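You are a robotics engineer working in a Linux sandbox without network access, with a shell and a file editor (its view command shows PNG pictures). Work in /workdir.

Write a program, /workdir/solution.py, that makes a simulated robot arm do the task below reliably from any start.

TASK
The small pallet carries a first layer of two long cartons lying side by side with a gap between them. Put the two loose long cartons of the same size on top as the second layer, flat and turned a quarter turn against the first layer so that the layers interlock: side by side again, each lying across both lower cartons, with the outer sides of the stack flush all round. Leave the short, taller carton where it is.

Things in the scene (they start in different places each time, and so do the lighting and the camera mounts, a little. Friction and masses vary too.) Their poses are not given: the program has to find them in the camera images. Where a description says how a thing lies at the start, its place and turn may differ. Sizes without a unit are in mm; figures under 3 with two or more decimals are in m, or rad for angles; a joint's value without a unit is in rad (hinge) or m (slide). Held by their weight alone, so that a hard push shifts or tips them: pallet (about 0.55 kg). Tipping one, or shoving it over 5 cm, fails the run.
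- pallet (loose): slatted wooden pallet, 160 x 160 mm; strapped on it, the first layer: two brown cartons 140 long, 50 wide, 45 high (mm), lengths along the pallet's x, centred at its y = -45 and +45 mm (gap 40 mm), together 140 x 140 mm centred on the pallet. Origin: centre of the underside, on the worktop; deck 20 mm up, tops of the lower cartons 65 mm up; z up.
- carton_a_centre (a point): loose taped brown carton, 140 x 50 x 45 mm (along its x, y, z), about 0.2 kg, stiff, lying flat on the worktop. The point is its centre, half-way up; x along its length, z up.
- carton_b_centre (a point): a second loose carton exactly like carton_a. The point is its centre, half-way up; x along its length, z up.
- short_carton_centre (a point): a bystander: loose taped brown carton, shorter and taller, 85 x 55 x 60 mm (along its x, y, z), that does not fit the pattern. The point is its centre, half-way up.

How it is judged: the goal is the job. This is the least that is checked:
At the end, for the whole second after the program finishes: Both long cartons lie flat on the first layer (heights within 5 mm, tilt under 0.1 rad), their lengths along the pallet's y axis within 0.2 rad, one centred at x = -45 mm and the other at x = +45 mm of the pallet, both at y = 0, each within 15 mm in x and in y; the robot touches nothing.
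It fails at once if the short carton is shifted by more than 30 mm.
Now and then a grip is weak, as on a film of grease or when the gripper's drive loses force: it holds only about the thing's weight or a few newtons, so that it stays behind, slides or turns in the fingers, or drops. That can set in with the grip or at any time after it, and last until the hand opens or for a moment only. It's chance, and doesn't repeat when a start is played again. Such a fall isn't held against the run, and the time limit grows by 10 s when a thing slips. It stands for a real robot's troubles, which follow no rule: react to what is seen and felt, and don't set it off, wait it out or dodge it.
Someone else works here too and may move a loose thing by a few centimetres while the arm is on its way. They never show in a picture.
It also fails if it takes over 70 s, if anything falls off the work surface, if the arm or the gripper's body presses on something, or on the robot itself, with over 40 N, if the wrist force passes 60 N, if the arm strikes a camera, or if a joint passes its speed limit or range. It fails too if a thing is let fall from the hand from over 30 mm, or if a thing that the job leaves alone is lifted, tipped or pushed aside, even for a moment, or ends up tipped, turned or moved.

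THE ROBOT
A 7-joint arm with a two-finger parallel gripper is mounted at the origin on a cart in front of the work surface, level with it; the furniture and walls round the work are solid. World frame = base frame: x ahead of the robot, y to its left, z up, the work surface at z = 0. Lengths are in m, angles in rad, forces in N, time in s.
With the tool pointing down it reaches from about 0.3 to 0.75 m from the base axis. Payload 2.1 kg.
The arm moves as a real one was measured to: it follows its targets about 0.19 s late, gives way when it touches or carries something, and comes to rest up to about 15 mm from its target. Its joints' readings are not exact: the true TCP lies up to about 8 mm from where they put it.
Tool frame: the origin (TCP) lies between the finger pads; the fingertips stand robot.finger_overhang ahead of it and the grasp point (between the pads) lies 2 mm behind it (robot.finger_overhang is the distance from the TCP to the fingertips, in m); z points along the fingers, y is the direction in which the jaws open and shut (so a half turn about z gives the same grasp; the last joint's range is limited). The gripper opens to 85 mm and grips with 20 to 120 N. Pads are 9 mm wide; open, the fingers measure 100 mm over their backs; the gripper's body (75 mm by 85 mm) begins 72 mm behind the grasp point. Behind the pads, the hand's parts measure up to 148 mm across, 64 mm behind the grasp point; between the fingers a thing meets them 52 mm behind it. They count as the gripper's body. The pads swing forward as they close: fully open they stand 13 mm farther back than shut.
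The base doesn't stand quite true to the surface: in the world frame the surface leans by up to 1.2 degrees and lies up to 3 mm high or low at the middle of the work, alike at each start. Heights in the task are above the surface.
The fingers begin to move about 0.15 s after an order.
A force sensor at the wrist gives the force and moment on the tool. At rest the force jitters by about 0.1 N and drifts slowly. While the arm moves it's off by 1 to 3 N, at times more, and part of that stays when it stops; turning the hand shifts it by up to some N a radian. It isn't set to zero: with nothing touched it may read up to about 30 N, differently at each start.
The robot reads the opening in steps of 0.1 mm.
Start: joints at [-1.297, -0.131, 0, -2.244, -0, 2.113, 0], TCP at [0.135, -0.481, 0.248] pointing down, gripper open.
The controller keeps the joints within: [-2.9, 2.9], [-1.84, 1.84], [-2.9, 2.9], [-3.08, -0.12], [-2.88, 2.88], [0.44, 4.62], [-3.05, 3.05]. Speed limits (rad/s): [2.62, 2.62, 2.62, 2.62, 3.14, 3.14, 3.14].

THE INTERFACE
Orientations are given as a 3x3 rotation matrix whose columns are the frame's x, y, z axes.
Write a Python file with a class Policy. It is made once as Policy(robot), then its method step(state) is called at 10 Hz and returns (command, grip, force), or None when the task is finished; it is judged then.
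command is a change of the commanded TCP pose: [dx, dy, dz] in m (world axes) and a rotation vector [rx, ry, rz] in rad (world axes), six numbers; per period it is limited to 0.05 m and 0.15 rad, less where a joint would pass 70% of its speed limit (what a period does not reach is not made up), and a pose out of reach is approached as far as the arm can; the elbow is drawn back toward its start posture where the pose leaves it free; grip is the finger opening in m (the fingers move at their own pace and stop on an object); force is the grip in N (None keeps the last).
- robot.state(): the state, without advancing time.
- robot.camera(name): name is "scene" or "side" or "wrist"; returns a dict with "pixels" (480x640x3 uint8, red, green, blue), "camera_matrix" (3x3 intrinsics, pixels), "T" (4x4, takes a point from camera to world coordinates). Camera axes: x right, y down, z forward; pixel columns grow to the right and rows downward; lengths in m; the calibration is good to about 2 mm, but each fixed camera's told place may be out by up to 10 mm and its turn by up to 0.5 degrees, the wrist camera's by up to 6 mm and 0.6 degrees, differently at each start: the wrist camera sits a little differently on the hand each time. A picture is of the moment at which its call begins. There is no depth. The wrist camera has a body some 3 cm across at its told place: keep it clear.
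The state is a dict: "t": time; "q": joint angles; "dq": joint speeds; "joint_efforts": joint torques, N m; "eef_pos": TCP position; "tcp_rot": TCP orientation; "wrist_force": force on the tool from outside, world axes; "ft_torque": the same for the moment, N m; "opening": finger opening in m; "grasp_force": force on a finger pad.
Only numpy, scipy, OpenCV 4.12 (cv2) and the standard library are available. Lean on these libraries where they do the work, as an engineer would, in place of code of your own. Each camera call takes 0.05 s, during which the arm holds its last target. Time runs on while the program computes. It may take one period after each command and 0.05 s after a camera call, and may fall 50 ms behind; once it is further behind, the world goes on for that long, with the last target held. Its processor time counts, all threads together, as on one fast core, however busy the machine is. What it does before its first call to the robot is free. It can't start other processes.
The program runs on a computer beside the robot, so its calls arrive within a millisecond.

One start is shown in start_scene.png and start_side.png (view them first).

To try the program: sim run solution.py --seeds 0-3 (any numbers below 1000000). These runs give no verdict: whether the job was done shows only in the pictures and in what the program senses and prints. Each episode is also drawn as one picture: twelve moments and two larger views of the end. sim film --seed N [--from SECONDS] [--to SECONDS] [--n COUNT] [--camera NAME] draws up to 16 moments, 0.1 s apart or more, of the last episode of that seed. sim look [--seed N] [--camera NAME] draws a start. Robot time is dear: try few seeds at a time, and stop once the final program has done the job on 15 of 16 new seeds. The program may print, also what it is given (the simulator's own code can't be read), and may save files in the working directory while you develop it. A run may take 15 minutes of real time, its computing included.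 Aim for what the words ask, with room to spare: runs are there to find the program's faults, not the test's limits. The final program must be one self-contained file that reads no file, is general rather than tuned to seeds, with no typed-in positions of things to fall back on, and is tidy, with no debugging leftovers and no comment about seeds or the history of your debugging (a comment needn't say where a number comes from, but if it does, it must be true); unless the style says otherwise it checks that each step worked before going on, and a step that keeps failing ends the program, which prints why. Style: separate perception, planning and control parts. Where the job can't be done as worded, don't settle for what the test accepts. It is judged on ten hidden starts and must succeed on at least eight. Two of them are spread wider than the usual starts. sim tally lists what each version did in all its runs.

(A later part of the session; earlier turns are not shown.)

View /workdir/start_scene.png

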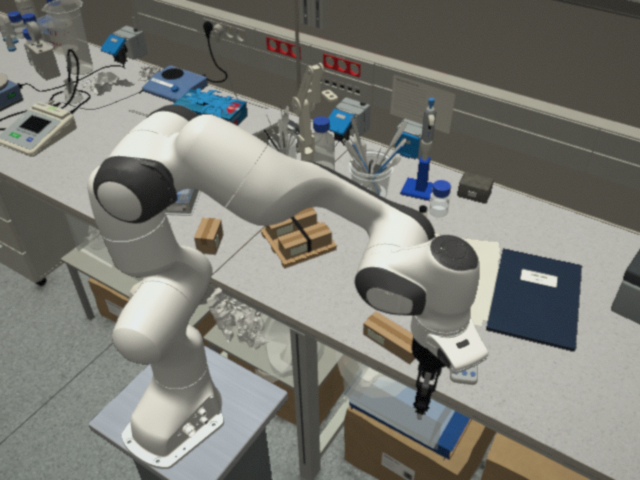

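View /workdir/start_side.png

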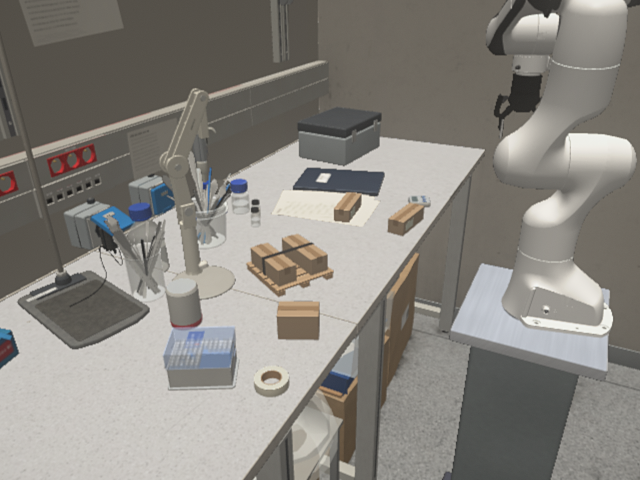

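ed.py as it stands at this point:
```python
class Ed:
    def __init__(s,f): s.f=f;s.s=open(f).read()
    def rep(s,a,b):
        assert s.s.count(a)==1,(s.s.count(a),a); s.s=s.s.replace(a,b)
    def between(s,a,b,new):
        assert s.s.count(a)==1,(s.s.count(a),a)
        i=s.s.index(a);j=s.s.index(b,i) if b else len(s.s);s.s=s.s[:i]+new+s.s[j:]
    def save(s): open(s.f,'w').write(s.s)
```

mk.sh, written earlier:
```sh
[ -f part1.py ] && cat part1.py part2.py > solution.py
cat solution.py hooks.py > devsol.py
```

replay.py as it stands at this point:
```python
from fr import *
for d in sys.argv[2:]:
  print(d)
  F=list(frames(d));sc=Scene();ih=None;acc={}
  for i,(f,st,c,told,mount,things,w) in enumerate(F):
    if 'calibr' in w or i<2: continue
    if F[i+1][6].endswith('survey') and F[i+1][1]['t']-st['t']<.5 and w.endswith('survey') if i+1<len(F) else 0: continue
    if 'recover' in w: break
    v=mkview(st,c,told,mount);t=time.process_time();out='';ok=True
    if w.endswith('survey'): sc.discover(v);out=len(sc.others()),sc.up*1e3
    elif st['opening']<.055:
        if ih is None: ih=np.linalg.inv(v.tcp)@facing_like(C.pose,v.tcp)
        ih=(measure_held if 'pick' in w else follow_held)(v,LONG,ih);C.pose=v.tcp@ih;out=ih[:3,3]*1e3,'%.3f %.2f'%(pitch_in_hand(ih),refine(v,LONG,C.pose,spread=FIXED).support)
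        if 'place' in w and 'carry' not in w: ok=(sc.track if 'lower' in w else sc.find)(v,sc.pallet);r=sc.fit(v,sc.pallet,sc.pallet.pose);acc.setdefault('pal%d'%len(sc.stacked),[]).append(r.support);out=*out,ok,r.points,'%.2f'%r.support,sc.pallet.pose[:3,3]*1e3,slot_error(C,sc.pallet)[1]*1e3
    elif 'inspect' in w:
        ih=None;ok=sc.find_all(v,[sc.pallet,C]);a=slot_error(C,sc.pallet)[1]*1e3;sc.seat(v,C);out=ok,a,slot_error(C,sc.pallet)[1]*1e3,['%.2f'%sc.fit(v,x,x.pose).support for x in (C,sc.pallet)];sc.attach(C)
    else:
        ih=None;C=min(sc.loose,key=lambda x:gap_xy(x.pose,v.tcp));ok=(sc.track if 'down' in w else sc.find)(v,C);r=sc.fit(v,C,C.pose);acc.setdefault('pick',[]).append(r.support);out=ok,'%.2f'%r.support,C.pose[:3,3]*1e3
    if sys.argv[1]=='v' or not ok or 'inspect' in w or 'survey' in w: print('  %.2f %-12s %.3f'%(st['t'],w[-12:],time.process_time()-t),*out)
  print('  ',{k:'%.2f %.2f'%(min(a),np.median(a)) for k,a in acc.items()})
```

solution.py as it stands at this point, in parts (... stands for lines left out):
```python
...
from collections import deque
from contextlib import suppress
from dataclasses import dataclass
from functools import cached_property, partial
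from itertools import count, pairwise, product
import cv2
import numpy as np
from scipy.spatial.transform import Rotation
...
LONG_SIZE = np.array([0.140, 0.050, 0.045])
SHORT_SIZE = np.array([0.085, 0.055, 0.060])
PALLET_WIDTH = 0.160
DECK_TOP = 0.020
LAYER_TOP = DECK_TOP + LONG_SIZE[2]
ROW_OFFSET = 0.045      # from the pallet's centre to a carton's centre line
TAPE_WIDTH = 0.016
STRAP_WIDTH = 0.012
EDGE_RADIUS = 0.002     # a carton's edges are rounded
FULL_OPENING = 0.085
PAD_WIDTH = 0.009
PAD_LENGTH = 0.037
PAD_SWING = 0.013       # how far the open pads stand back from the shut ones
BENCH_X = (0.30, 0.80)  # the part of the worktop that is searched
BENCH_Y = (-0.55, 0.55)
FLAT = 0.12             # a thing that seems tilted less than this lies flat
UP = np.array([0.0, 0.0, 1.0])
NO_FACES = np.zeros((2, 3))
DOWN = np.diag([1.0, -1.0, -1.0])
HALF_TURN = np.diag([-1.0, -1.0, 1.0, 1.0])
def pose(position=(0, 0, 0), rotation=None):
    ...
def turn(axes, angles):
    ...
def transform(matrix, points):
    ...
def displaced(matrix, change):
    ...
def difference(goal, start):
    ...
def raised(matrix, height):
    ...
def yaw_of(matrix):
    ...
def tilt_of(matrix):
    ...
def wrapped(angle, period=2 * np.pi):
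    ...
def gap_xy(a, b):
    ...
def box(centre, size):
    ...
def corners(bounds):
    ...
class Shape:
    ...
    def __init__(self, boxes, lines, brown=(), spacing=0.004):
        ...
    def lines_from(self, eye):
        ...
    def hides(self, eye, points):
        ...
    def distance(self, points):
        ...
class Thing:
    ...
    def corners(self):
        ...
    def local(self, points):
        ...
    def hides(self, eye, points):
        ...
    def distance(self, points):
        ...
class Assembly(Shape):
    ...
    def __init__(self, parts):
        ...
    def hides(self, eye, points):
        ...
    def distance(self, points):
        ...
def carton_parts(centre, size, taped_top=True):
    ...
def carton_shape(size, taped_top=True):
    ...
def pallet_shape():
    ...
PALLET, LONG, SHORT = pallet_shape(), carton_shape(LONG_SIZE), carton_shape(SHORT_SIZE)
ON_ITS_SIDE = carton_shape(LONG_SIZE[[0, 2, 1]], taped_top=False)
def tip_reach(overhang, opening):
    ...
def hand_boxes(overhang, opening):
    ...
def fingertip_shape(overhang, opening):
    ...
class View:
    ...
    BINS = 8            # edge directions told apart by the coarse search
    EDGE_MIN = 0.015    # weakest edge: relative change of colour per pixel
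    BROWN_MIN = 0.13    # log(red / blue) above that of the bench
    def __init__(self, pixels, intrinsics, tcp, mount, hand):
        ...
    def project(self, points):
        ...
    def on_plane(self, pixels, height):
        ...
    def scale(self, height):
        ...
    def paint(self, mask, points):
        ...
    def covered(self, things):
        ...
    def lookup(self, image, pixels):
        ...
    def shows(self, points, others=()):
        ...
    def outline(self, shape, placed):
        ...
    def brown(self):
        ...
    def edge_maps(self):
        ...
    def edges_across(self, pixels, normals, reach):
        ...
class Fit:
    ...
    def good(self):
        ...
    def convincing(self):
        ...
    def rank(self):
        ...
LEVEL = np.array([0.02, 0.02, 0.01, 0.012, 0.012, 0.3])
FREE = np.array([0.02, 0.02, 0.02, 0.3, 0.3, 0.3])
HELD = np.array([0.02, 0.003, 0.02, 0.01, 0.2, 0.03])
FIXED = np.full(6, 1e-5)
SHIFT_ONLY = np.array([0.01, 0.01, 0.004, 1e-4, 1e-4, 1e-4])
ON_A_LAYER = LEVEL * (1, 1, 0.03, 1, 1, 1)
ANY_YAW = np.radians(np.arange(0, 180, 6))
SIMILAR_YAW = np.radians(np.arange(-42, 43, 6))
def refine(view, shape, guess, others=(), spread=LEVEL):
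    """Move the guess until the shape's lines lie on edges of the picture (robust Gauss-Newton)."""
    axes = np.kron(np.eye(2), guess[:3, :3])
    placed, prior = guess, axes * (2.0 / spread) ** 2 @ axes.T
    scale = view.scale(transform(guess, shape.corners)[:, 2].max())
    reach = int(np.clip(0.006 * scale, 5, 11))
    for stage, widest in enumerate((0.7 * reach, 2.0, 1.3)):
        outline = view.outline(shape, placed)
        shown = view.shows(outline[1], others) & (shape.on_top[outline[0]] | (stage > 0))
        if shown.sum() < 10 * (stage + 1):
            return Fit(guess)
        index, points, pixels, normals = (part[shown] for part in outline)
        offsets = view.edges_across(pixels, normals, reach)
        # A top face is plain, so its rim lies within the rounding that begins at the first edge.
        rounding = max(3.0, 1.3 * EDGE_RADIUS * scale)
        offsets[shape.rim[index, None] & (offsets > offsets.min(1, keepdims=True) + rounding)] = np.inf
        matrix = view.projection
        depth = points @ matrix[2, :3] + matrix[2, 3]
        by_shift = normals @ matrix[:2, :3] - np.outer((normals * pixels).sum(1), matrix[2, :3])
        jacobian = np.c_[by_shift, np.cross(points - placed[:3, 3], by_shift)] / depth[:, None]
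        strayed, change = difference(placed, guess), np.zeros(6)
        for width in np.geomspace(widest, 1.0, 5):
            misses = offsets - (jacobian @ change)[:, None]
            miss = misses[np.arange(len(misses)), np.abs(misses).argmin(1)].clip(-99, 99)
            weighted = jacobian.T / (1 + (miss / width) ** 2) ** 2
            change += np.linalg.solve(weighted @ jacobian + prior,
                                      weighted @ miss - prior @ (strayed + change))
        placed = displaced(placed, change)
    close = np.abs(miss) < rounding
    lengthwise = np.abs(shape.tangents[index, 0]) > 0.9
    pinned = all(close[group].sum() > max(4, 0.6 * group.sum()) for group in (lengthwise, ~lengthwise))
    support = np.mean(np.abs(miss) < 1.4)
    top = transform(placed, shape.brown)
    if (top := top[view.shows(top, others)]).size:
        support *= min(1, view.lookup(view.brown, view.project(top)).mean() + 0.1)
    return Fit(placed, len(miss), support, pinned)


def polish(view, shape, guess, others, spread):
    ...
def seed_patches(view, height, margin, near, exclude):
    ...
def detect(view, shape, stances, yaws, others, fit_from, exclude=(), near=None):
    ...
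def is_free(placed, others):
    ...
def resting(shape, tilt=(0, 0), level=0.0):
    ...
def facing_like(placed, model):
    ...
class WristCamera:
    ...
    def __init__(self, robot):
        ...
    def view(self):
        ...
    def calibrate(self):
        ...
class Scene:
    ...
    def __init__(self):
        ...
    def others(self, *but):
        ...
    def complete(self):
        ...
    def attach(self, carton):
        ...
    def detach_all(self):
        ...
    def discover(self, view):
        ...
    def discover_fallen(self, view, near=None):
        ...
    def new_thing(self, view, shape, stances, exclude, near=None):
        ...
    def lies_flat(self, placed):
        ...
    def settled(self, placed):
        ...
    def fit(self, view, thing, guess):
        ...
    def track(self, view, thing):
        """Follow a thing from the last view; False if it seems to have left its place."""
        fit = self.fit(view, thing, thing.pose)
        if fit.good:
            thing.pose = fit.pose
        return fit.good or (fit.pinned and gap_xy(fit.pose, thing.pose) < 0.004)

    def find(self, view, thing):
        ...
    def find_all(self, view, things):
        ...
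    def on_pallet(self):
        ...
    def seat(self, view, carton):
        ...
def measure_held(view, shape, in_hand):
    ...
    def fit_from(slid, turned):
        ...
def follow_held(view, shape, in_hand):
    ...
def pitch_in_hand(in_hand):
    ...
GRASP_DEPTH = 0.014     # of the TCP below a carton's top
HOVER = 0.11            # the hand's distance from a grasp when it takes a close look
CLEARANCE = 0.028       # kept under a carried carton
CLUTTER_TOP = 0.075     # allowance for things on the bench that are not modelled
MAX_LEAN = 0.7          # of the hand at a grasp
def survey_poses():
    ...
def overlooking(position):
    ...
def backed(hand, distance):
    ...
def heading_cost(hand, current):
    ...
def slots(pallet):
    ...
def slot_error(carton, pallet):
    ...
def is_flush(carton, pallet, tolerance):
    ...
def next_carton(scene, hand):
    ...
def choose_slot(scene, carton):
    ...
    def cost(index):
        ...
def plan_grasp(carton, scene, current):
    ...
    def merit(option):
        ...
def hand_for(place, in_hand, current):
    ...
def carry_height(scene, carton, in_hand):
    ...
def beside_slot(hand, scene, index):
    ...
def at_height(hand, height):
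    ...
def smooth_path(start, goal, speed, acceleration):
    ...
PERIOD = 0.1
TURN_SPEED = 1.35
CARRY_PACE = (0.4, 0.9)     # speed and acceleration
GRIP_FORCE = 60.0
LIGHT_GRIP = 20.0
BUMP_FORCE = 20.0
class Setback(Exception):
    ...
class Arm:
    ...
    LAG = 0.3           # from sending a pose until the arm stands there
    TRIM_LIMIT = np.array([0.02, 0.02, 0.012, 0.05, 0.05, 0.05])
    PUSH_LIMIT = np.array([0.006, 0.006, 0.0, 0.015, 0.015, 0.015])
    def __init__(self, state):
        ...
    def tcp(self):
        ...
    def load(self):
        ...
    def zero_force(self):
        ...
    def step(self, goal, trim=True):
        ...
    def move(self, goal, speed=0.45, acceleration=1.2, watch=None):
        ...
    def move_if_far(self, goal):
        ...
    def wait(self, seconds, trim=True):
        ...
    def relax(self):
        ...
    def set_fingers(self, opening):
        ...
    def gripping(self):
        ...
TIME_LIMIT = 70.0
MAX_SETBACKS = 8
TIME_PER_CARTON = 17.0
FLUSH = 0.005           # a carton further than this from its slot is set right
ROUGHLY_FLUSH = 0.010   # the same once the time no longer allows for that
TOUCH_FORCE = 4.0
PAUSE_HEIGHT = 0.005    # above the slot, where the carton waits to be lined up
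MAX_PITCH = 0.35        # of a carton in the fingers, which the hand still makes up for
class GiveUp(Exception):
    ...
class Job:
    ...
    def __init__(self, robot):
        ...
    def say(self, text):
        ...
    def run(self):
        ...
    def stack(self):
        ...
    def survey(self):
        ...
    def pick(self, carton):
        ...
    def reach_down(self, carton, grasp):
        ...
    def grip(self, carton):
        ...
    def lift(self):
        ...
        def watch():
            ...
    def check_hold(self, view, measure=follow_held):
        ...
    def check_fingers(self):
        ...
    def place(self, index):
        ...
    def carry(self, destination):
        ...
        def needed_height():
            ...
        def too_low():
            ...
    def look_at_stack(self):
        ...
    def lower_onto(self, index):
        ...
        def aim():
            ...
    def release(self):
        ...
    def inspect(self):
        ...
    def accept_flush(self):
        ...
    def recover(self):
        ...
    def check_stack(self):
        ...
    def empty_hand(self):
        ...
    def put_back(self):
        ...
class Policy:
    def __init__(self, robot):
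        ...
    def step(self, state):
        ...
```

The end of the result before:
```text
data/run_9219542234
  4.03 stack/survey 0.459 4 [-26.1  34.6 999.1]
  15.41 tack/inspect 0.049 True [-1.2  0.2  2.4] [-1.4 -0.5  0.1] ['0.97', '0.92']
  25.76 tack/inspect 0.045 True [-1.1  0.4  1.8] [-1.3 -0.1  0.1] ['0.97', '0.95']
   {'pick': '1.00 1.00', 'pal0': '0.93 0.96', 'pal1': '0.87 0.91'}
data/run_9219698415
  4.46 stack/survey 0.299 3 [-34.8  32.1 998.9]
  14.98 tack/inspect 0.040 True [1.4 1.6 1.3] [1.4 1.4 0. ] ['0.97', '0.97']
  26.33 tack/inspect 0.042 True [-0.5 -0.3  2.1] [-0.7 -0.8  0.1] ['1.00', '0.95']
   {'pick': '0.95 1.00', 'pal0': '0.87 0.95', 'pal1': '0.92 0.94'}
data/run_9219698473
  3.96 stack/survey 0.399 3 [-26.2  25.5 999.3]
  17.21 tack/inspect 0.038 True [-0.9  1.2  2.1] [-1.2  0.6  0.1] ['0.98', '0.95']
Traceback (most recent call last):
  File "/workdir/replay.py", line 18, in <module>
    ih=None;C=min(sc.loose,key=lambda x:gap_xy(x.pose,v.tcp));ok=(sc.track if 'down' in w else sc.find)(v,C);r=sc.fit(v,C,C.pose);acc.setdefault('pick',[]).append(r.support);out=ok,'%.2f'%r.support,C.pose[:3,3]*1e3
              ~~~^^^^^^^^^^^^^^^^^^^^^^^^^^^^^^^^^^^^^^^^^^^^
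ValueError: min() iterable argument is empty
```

```bash
cd /workdir; sed -i "s/or i<2: continue/or i<1: continue/; /F\[i+1\]\[6\].endswith('survey')/d" replay.py; python3 replay.py q data/run_92195* data/run_92196* data/run_92197*
```

```text
data/run_9219542234
  2.37 stack/survey 0.340 3 [-27.3  42.  998.7]
  4.03 stack/survey 0.090 4 [-27.3  42.  998.7]
  15.41 tack/inspect 0.043 True [-1.4  0.4  2.6] [-1.6 -0.3  0.1] ['0.97', '0.93']
  25.76 tack/inspect 0.045 True [-1.2  0.5  1.6] [-1.4  0.   0.1] ['0.97', '0.95']
   {'pick': '0.98 1.00', 'pal0': '0.93 0.95', 'pal1': '0.88 0.91'}
data/run_9219698415
  2.41 stack/survey 0.544 3 [-29.1  29.4 999.1]
  4.46 stack/survey 0.176 4 [-29.1  29.4 999.1]
  14.98 tack/inspect 0.039 True [1.3 1.9 1.7] [1.3 1.5 0. ] ['0.97', '0.97']
  26.33 tack/inspect 0.043 True [-0.5 -0.1  2. ] [-0.8 -0.7  0.1] ['1.00', '0.95']
   {'pick': '0.94 1.00', 'pal0': '0.87 0.95', 'pal1': '0.92 0.94'}
data/run_9219698473
  2.36 stack/survey 0.268 3 [-27.5  14.7 999.5]
  3.96 stack/survey 0.102 4 [-27.5  14.7 999.5]
  17.21 tack/inspect 0.040 True [-0.8  1.   2.3] [-1.1  0.4  0.1] ['0.98', '0.96']
  25.01 e/lower_onto 0.053 [-1.4 -0.2  9.4] -0.014 0.98 False 219 0.87 [628.7  17.    3.9] [-1.1  1.9 72.5]
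  25.56 /stack/place 0.149 [-1.4 -0.2  9.4] -0.014 1.00 False 208 0.88 [628.7  17.    3.9] [-3.8  0.4 73.7]
  25.61 e/lower_onto 0.052 [-1.4 -0.2  9.4] -0.014 1.00 False 208 0.88 [628.7  17.    3.9] [-3.9 -0.  73.9]
  26.61 e/lower_onto 0.053 [-1.4 -0.2  9.4] -0.014 0.99 False 232 0.88 [628.8  17.4   3.5] [-5.6  0.3 75.7]
  26.76 e/lower_onto 0.053 [-1.4 -0.2  9.4] -0.014 1.00 False 229 0.89 [628.8  17.4   3.5] [-4.6  1.4 67.1]
   {'pick': '0.99 1.00', 'pal0': '0.85 0.92', 'pal1': '0.87 0.88'}
data/run_9219698509
  2.30 stack/survey 0.388 3 [-25.7  28.6 999.3]
  3.99 stack/survey 0.143 4 [-25.7  28.6 999.3]
  16.16 tack/inspect 0.039 True [0.2 1.4 2.3] [0.  0.7 0.1] ['0.95', '0.98']
  29.81 tack/inspect 0.045 True [0.8 0.8 2.1] [0.8 0.1 0.1] ['0.99', '0.97']
   {'pick': '0.97 1.00', 'pal0': '0.90 0.96', 'pal1': '0.86 0.94'}
data/run_9219698777
  2.36 stack/survey 0.339 3 [-31.9  25.1 999.2]
  3.92 stack/survey 0.116 4 [-31.9  25.1 999.2]
  16.88 tack/inspect 0.041 True [-0.8 -1.4  2. ] [-0.9 -1.9  0. ] ['0.99', '0.94']
  29.98 tack/inspect 0.044 True [-0.9  1.2  1.8] [-1.1  0.7  0. ] ['0.97', '0.95']
   {'pick': '0.96 1.00', 'pal0': '0.82 0.92', 'pal1': '0.89 0.93'}
data/run_9219770809
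  2.38 stack/survey 0.478 3 [-14.4  18.5 999.7]
  4.21 stack/survey 0.207 4 [-14.4  18.5 999.7]
  15.09 tack/inspect 0.060 True [ 0.3 -2.8 -0.2] [ 0.3 -2.7 -0. ] ['0.99', '0.92']
  26.89 tack/inspect 0.045 True [-0.8  1.5  2.6] [-1.   0.9  0.1] ['0.98', '0.95']
   {'pick': '0.97 1.00', 'pal0': '0.87 0.94', 'pal1': '0.89 0.93'}
data/run_9219774017
  2.37 stack/survey 0.376 3 [-28.3  24.  999.3]
  3.99 stack/survey 0.168 4 [-28.3  24.  999.3]
  16.43 tack/inspect 0.044 True [-0.8  1.8  2.7] [-1.   1.2  0.1] ['0.99', '0.97']
  25.82 e/lower_onto 0.057 [ 0.4 -0.1  9.6] 0.002 1.00 False 185 0.87 [512.2  72.5   2.2] [-3.4  4.2 76.6]
  26.88 e/lower_onto 0.052 [ 0.4 -0.1  9.6] 0.002 1.00 False 194 0.89 [511.4  72.8   2.7] [-4.7 -1.4 71.4]
  27.02 e/lower_onto 0.055 [ 0.4 -0.1  9.6] 0.002 1.00 False 199 0.89 [511.4  72.8   2.7] [-3.7 -1.1 72.3]
  27.18 e/lower_onto 0.054 [ 0.4 -0.1  9.6] 0.002 1.00 False 197 0.89 [511.4  72.8   2.7] [-3.2  0.  71. ]
  28.02 /stack/place 0.158 [ 0.4 -0.1  9.6] 0.002 1.00 False 217 0.91 [511.4  72.8   2.7] [-5.5 -0.1 74.3]
   {'pick': '0.98 1.00', 'pal0': '0.91 0.96', 'pal1': '0.87 0.91'}
```

```bash
cd /workdir; python3 - <<'E'
from ed import *
e=Ed('solution.py');rep,between=e.rep,e.between
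between("        # A top face is plain","        matrix = view.projection",'''        # A top face is plain, so its rim lies within the rounding that begins at the first edge.
        within = transform(placed, shape.points[index] + reach / scale * np.cross(UP, shape.tangents[index]))
        plain = shape.rim[index] & view.shows(within, [Thing(shape, placed), *others])
        offsets[plain[:, None] & (offsets > offsets.min(1, keepdims=True) + rounding)] = np.inf
''')
rep("    reach = int(np.clip(0.006 * scale, 5, 11))\n","    reach, rounding = int(np.clip(0.006 * scale, 5, 11)), max(3.0, 1.3 * EDGE_RADIUS * scale)\n")
e.save()
E
python3 replay.py q data/run_92195* data/run_92196* data/run_92197* | grep -v survey
```

```text
data/run_9219542234
  15.41 tack/inspect 0.062 True [-1.5  0.2  2.7] [-1.7 -0.5  0.1] ['0.97', '0.95']
  25.76 tack/inspect 0.057 True [-1.2  0.2  1. ] [-1.3 -0.1  0. ] ['0.97', '0.97']
   {'pick': '0.98 1.00', 'pal0': '0.96 0.97', 'pal1': '0.91 0.94'}
data/run_9219698415
  14.98 tack/inspect 0.051 True [1.3 1.9 1.7] [1.3 1.5 0. ] ['0.97', '0.97']
  26.33 tack/inspect 0.057 True [-0.5 -0.1  2. ] [-0.7 -0.7  0.1] ['1.00', '0.96']
   {'pick': '0.94 1.00', 'pal0': '0.93 0.97', 'pal1': '0.93 0.97'}
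data/run_9219698473
  17.21 tack/inspect 0.051 True [-0.8  1.   2.3] [-1.1  0.4  0.1] ['0.98', '0.96']
  26.61 e/lower_onto 0.065 [-1.4 -0.2  9.4] -0.014 0.99 False 231 0.89 [628.8  17.4   3.5] [-5.6  0.3 75.7]
   {'pick': '0.99 1.00', 'pal0': '0.85 0.92', 'pal1': '0.88 0.95'}
data/run_9219698509
  16.16 tack/inspect 0.049 True [0.2 1.4 2.2] [0.  0.7 0.1] ['0.95', '0.98']
  29.81 tack/inspect 0.054 True [0.8 0.7 2.1] [0.8 0.1 0.1] ['0.99', '0.97']
   {'pick': '0.97 1.00', 'pal0': '0.94 0.96', 'pal1': '0.91 0.96'}
data/run_9219698777
  16.88 tack/inspect 0.051 True [-0.8 -1.3  2.1] [-0.9 -1.9  0. ] ['0.99', '0.96']
  29.98 tack/inspect 0.055 True [-0.9  1.2  1.9] [-1.1  0.7  0. ] ['0.97', '0.94']
   {'pick': '0.96 1.00', 'pal0': '0.88 0.95', 'pal1': '0.94 0.96'}
data/run_9219770809
  15.09 tack/inspect 0.052 True [ 0.3 -2.8 -0.2] [ 0.3 -2.8 -0. ] ['0.98', '0.96']
  26.89 tack/inspect 0.055 True [-0.8  1.4  2.5] [-1.   0.9  0.1] ['0.97', '0.97']
   {'pick': '0.97 1.00', 'pal0': '0.88 0.95', 'pal1': '0.96 0.97'}
data/run_9219774017
  16.43 tack/inspect 0.050 True [-0.8  1.8  2.7] [-1.   1.2  0.1] ['0.99', '0.97']
  26.88 e/lower_onto 0.060 [ 0.4 -0.1  9.6] 0.002 1.00 False 194 0.89 [511.4  72.8   2.7] [-4.7 -1.5 71.4]
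  27.02 e/lower_onto 0.062 [ 0.4 -0.1  9.6] 0.002 1.00 False 199 0.89 [511.4  72.8   2.7] [-3.7 -1.1 72.3]
   {'pick': '0.98 1.00', 'pal0': '0.92 0.96', 'pal1': '0.89 0.98'}
```

```bash
cd /workdir; python3 - <<'E'
from ed import *
e=Ed('solution.py');rep,between=e.rep,e.between
rep("return fit.good or (fit.pinned and gap_xy(fit.pose, thing.pose) < 0.004)","return fit.good or (fit.support > 0.7 and gap_xy(fit.pose, thing.pose) < 0.004)")
e.save()
e=Ed('replay.py');e.rep("    if sys.argv[1]=='v'","""    if sys.argv[1]=='d' and 'lower' in w and not r.pinned: im=base(v,c['pixels'],3);draw(im,v,sc.pallet.shape,r.pose,sc.others(sc.pallet),k=3);cv2.imwrite('o.png',im[400:1200,300:1300])
    if sys.argv[1]=='v'""");e.save()
E
python3 replay.py d data/run_9219774017; sh mk.sh; sim run devsol.py --seeds 2,6,7,8,9,10 | grep -v 'drawn\|printed'
```

View /workdir/o.png

```text
data/run_9219774017
  2.37 stack/survey 0.359 3 [-28.3  24.  999.3]
  3.99 stack/survey 0.188 4 [-28.3  24.  999.3]
  16.43 tack/inspect 0.048 True [-0.8  1.8  2.7] [-1.   1.2  0.1] ['0.99', '0.97']
   {'pick': '0.98 1.00', 'pal0': '0.92 0.96', 'pal1': '0.89 0.98'}
seed 2: ran (31.21 s, 0.26 s of it while the program computed)
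  peaks (forces smoothed over 0.04 s; joint_speed as a share of its limit): {'wrist_N': 9.19, 'joint_speed': 0.31}; upsets: ['carton_a was moved 19 mm at 5.6 s']
    DIR data/run_9220191386
     17.9 s  carton off its slot by -0.8, 0.2 mm and 0.005 rad
     29.9 s  carton off its slot by -1.6, 0.8 mm and -0.001 rad
     29.9 s  done: both cartons lie flush on the first layer
seed 6: ran (31.97 s, 0.47 s of it while the program computed)
  peaks (forces smoothed over 0.04 s; joint_speed as a share of its limit): {'wrist_N': 9.07, 'joint_speed': 0.26}
    DIR data/run_9220191498
     16.8 s  carton off its slot by -1.7, 2.0 mm and 0.000 rad
     30.6 s  carton off its slot by -1.9, 0.6 mm and -0.004 rad
     30.6 s  done: both cartons lie flush on the first layer
seed 7: ran (33.17 s, 0.42 s of it while the program computed)
  peaks (forces smoothed over 0.04 s; joint_speed as a share of its limit): {'wrist_N': 9.47, 'joint_speed': 0.26}
    DIR data/run_9220191412
     17.1 s  carton off its slot by -0.1, 0.5 mm and -0.013 rad
     31.8 s  carton off its slot by -1.1, -0.6 mm and 0.011 rad
     31.8 s  done: both cartons lie flush on the first layer
seed 8: ran (30.96 s, 0.66 s of it while the program computed)
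  peaks (forces smoothed over 0.04 s; joint_speed as a share of its limit): {'wrist_N': 9.2, 'joint_speed': 0.56}; upsets: ['carton_a was moved 16 mm at 17.9 s']
    DIR data/run_9220191458
     16.5 s  carton off its slot by 0.1, 1.5 mm and -0.009 rad
     29.6 s  carton off its slot by 0.3, -0.3 mm and -0.008 rad
     29.6 s  done: both cartons lie flush on the first layer
seed 9: ran (30.53 s, 0.58 s of it while the program computed)
  peaks (forces smoothed over 0.04 s; joint_speed as a share of its limit): {'wrist_N': 9.68, 'joint_speed': 0.57}; upsets: ['carton_a was moved 22 mm at 5.3 s']
    DIR data/run_9220267077
     15.5 s  carton off its slot by 0.6, -0.3 mm and 0.004 rad
     29.1 s  carton off its slot by -0.1, -0.8 mm and 0.002 rad
     29.1 s  done: both cartons lie flush on the first layer
seed 10: ran (31.9 s, 0.45 s of it while the program computed)
  peaks (forces smoothed over 0.04 s; joint_speed as a share of its limit): {'wrist_N': 10.69, 'joint_speed': 0.3}
    DIR data/run_9220269360
     17.9 s  carton off its slot by -1.0, 0.1 mm and 0.004 rad
     30.6 s  carton off its slot by -1.8, -0.6 mm and 0.000 rad
     30.6 s  done: both cartons lie flush on the first layer
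6 run
```

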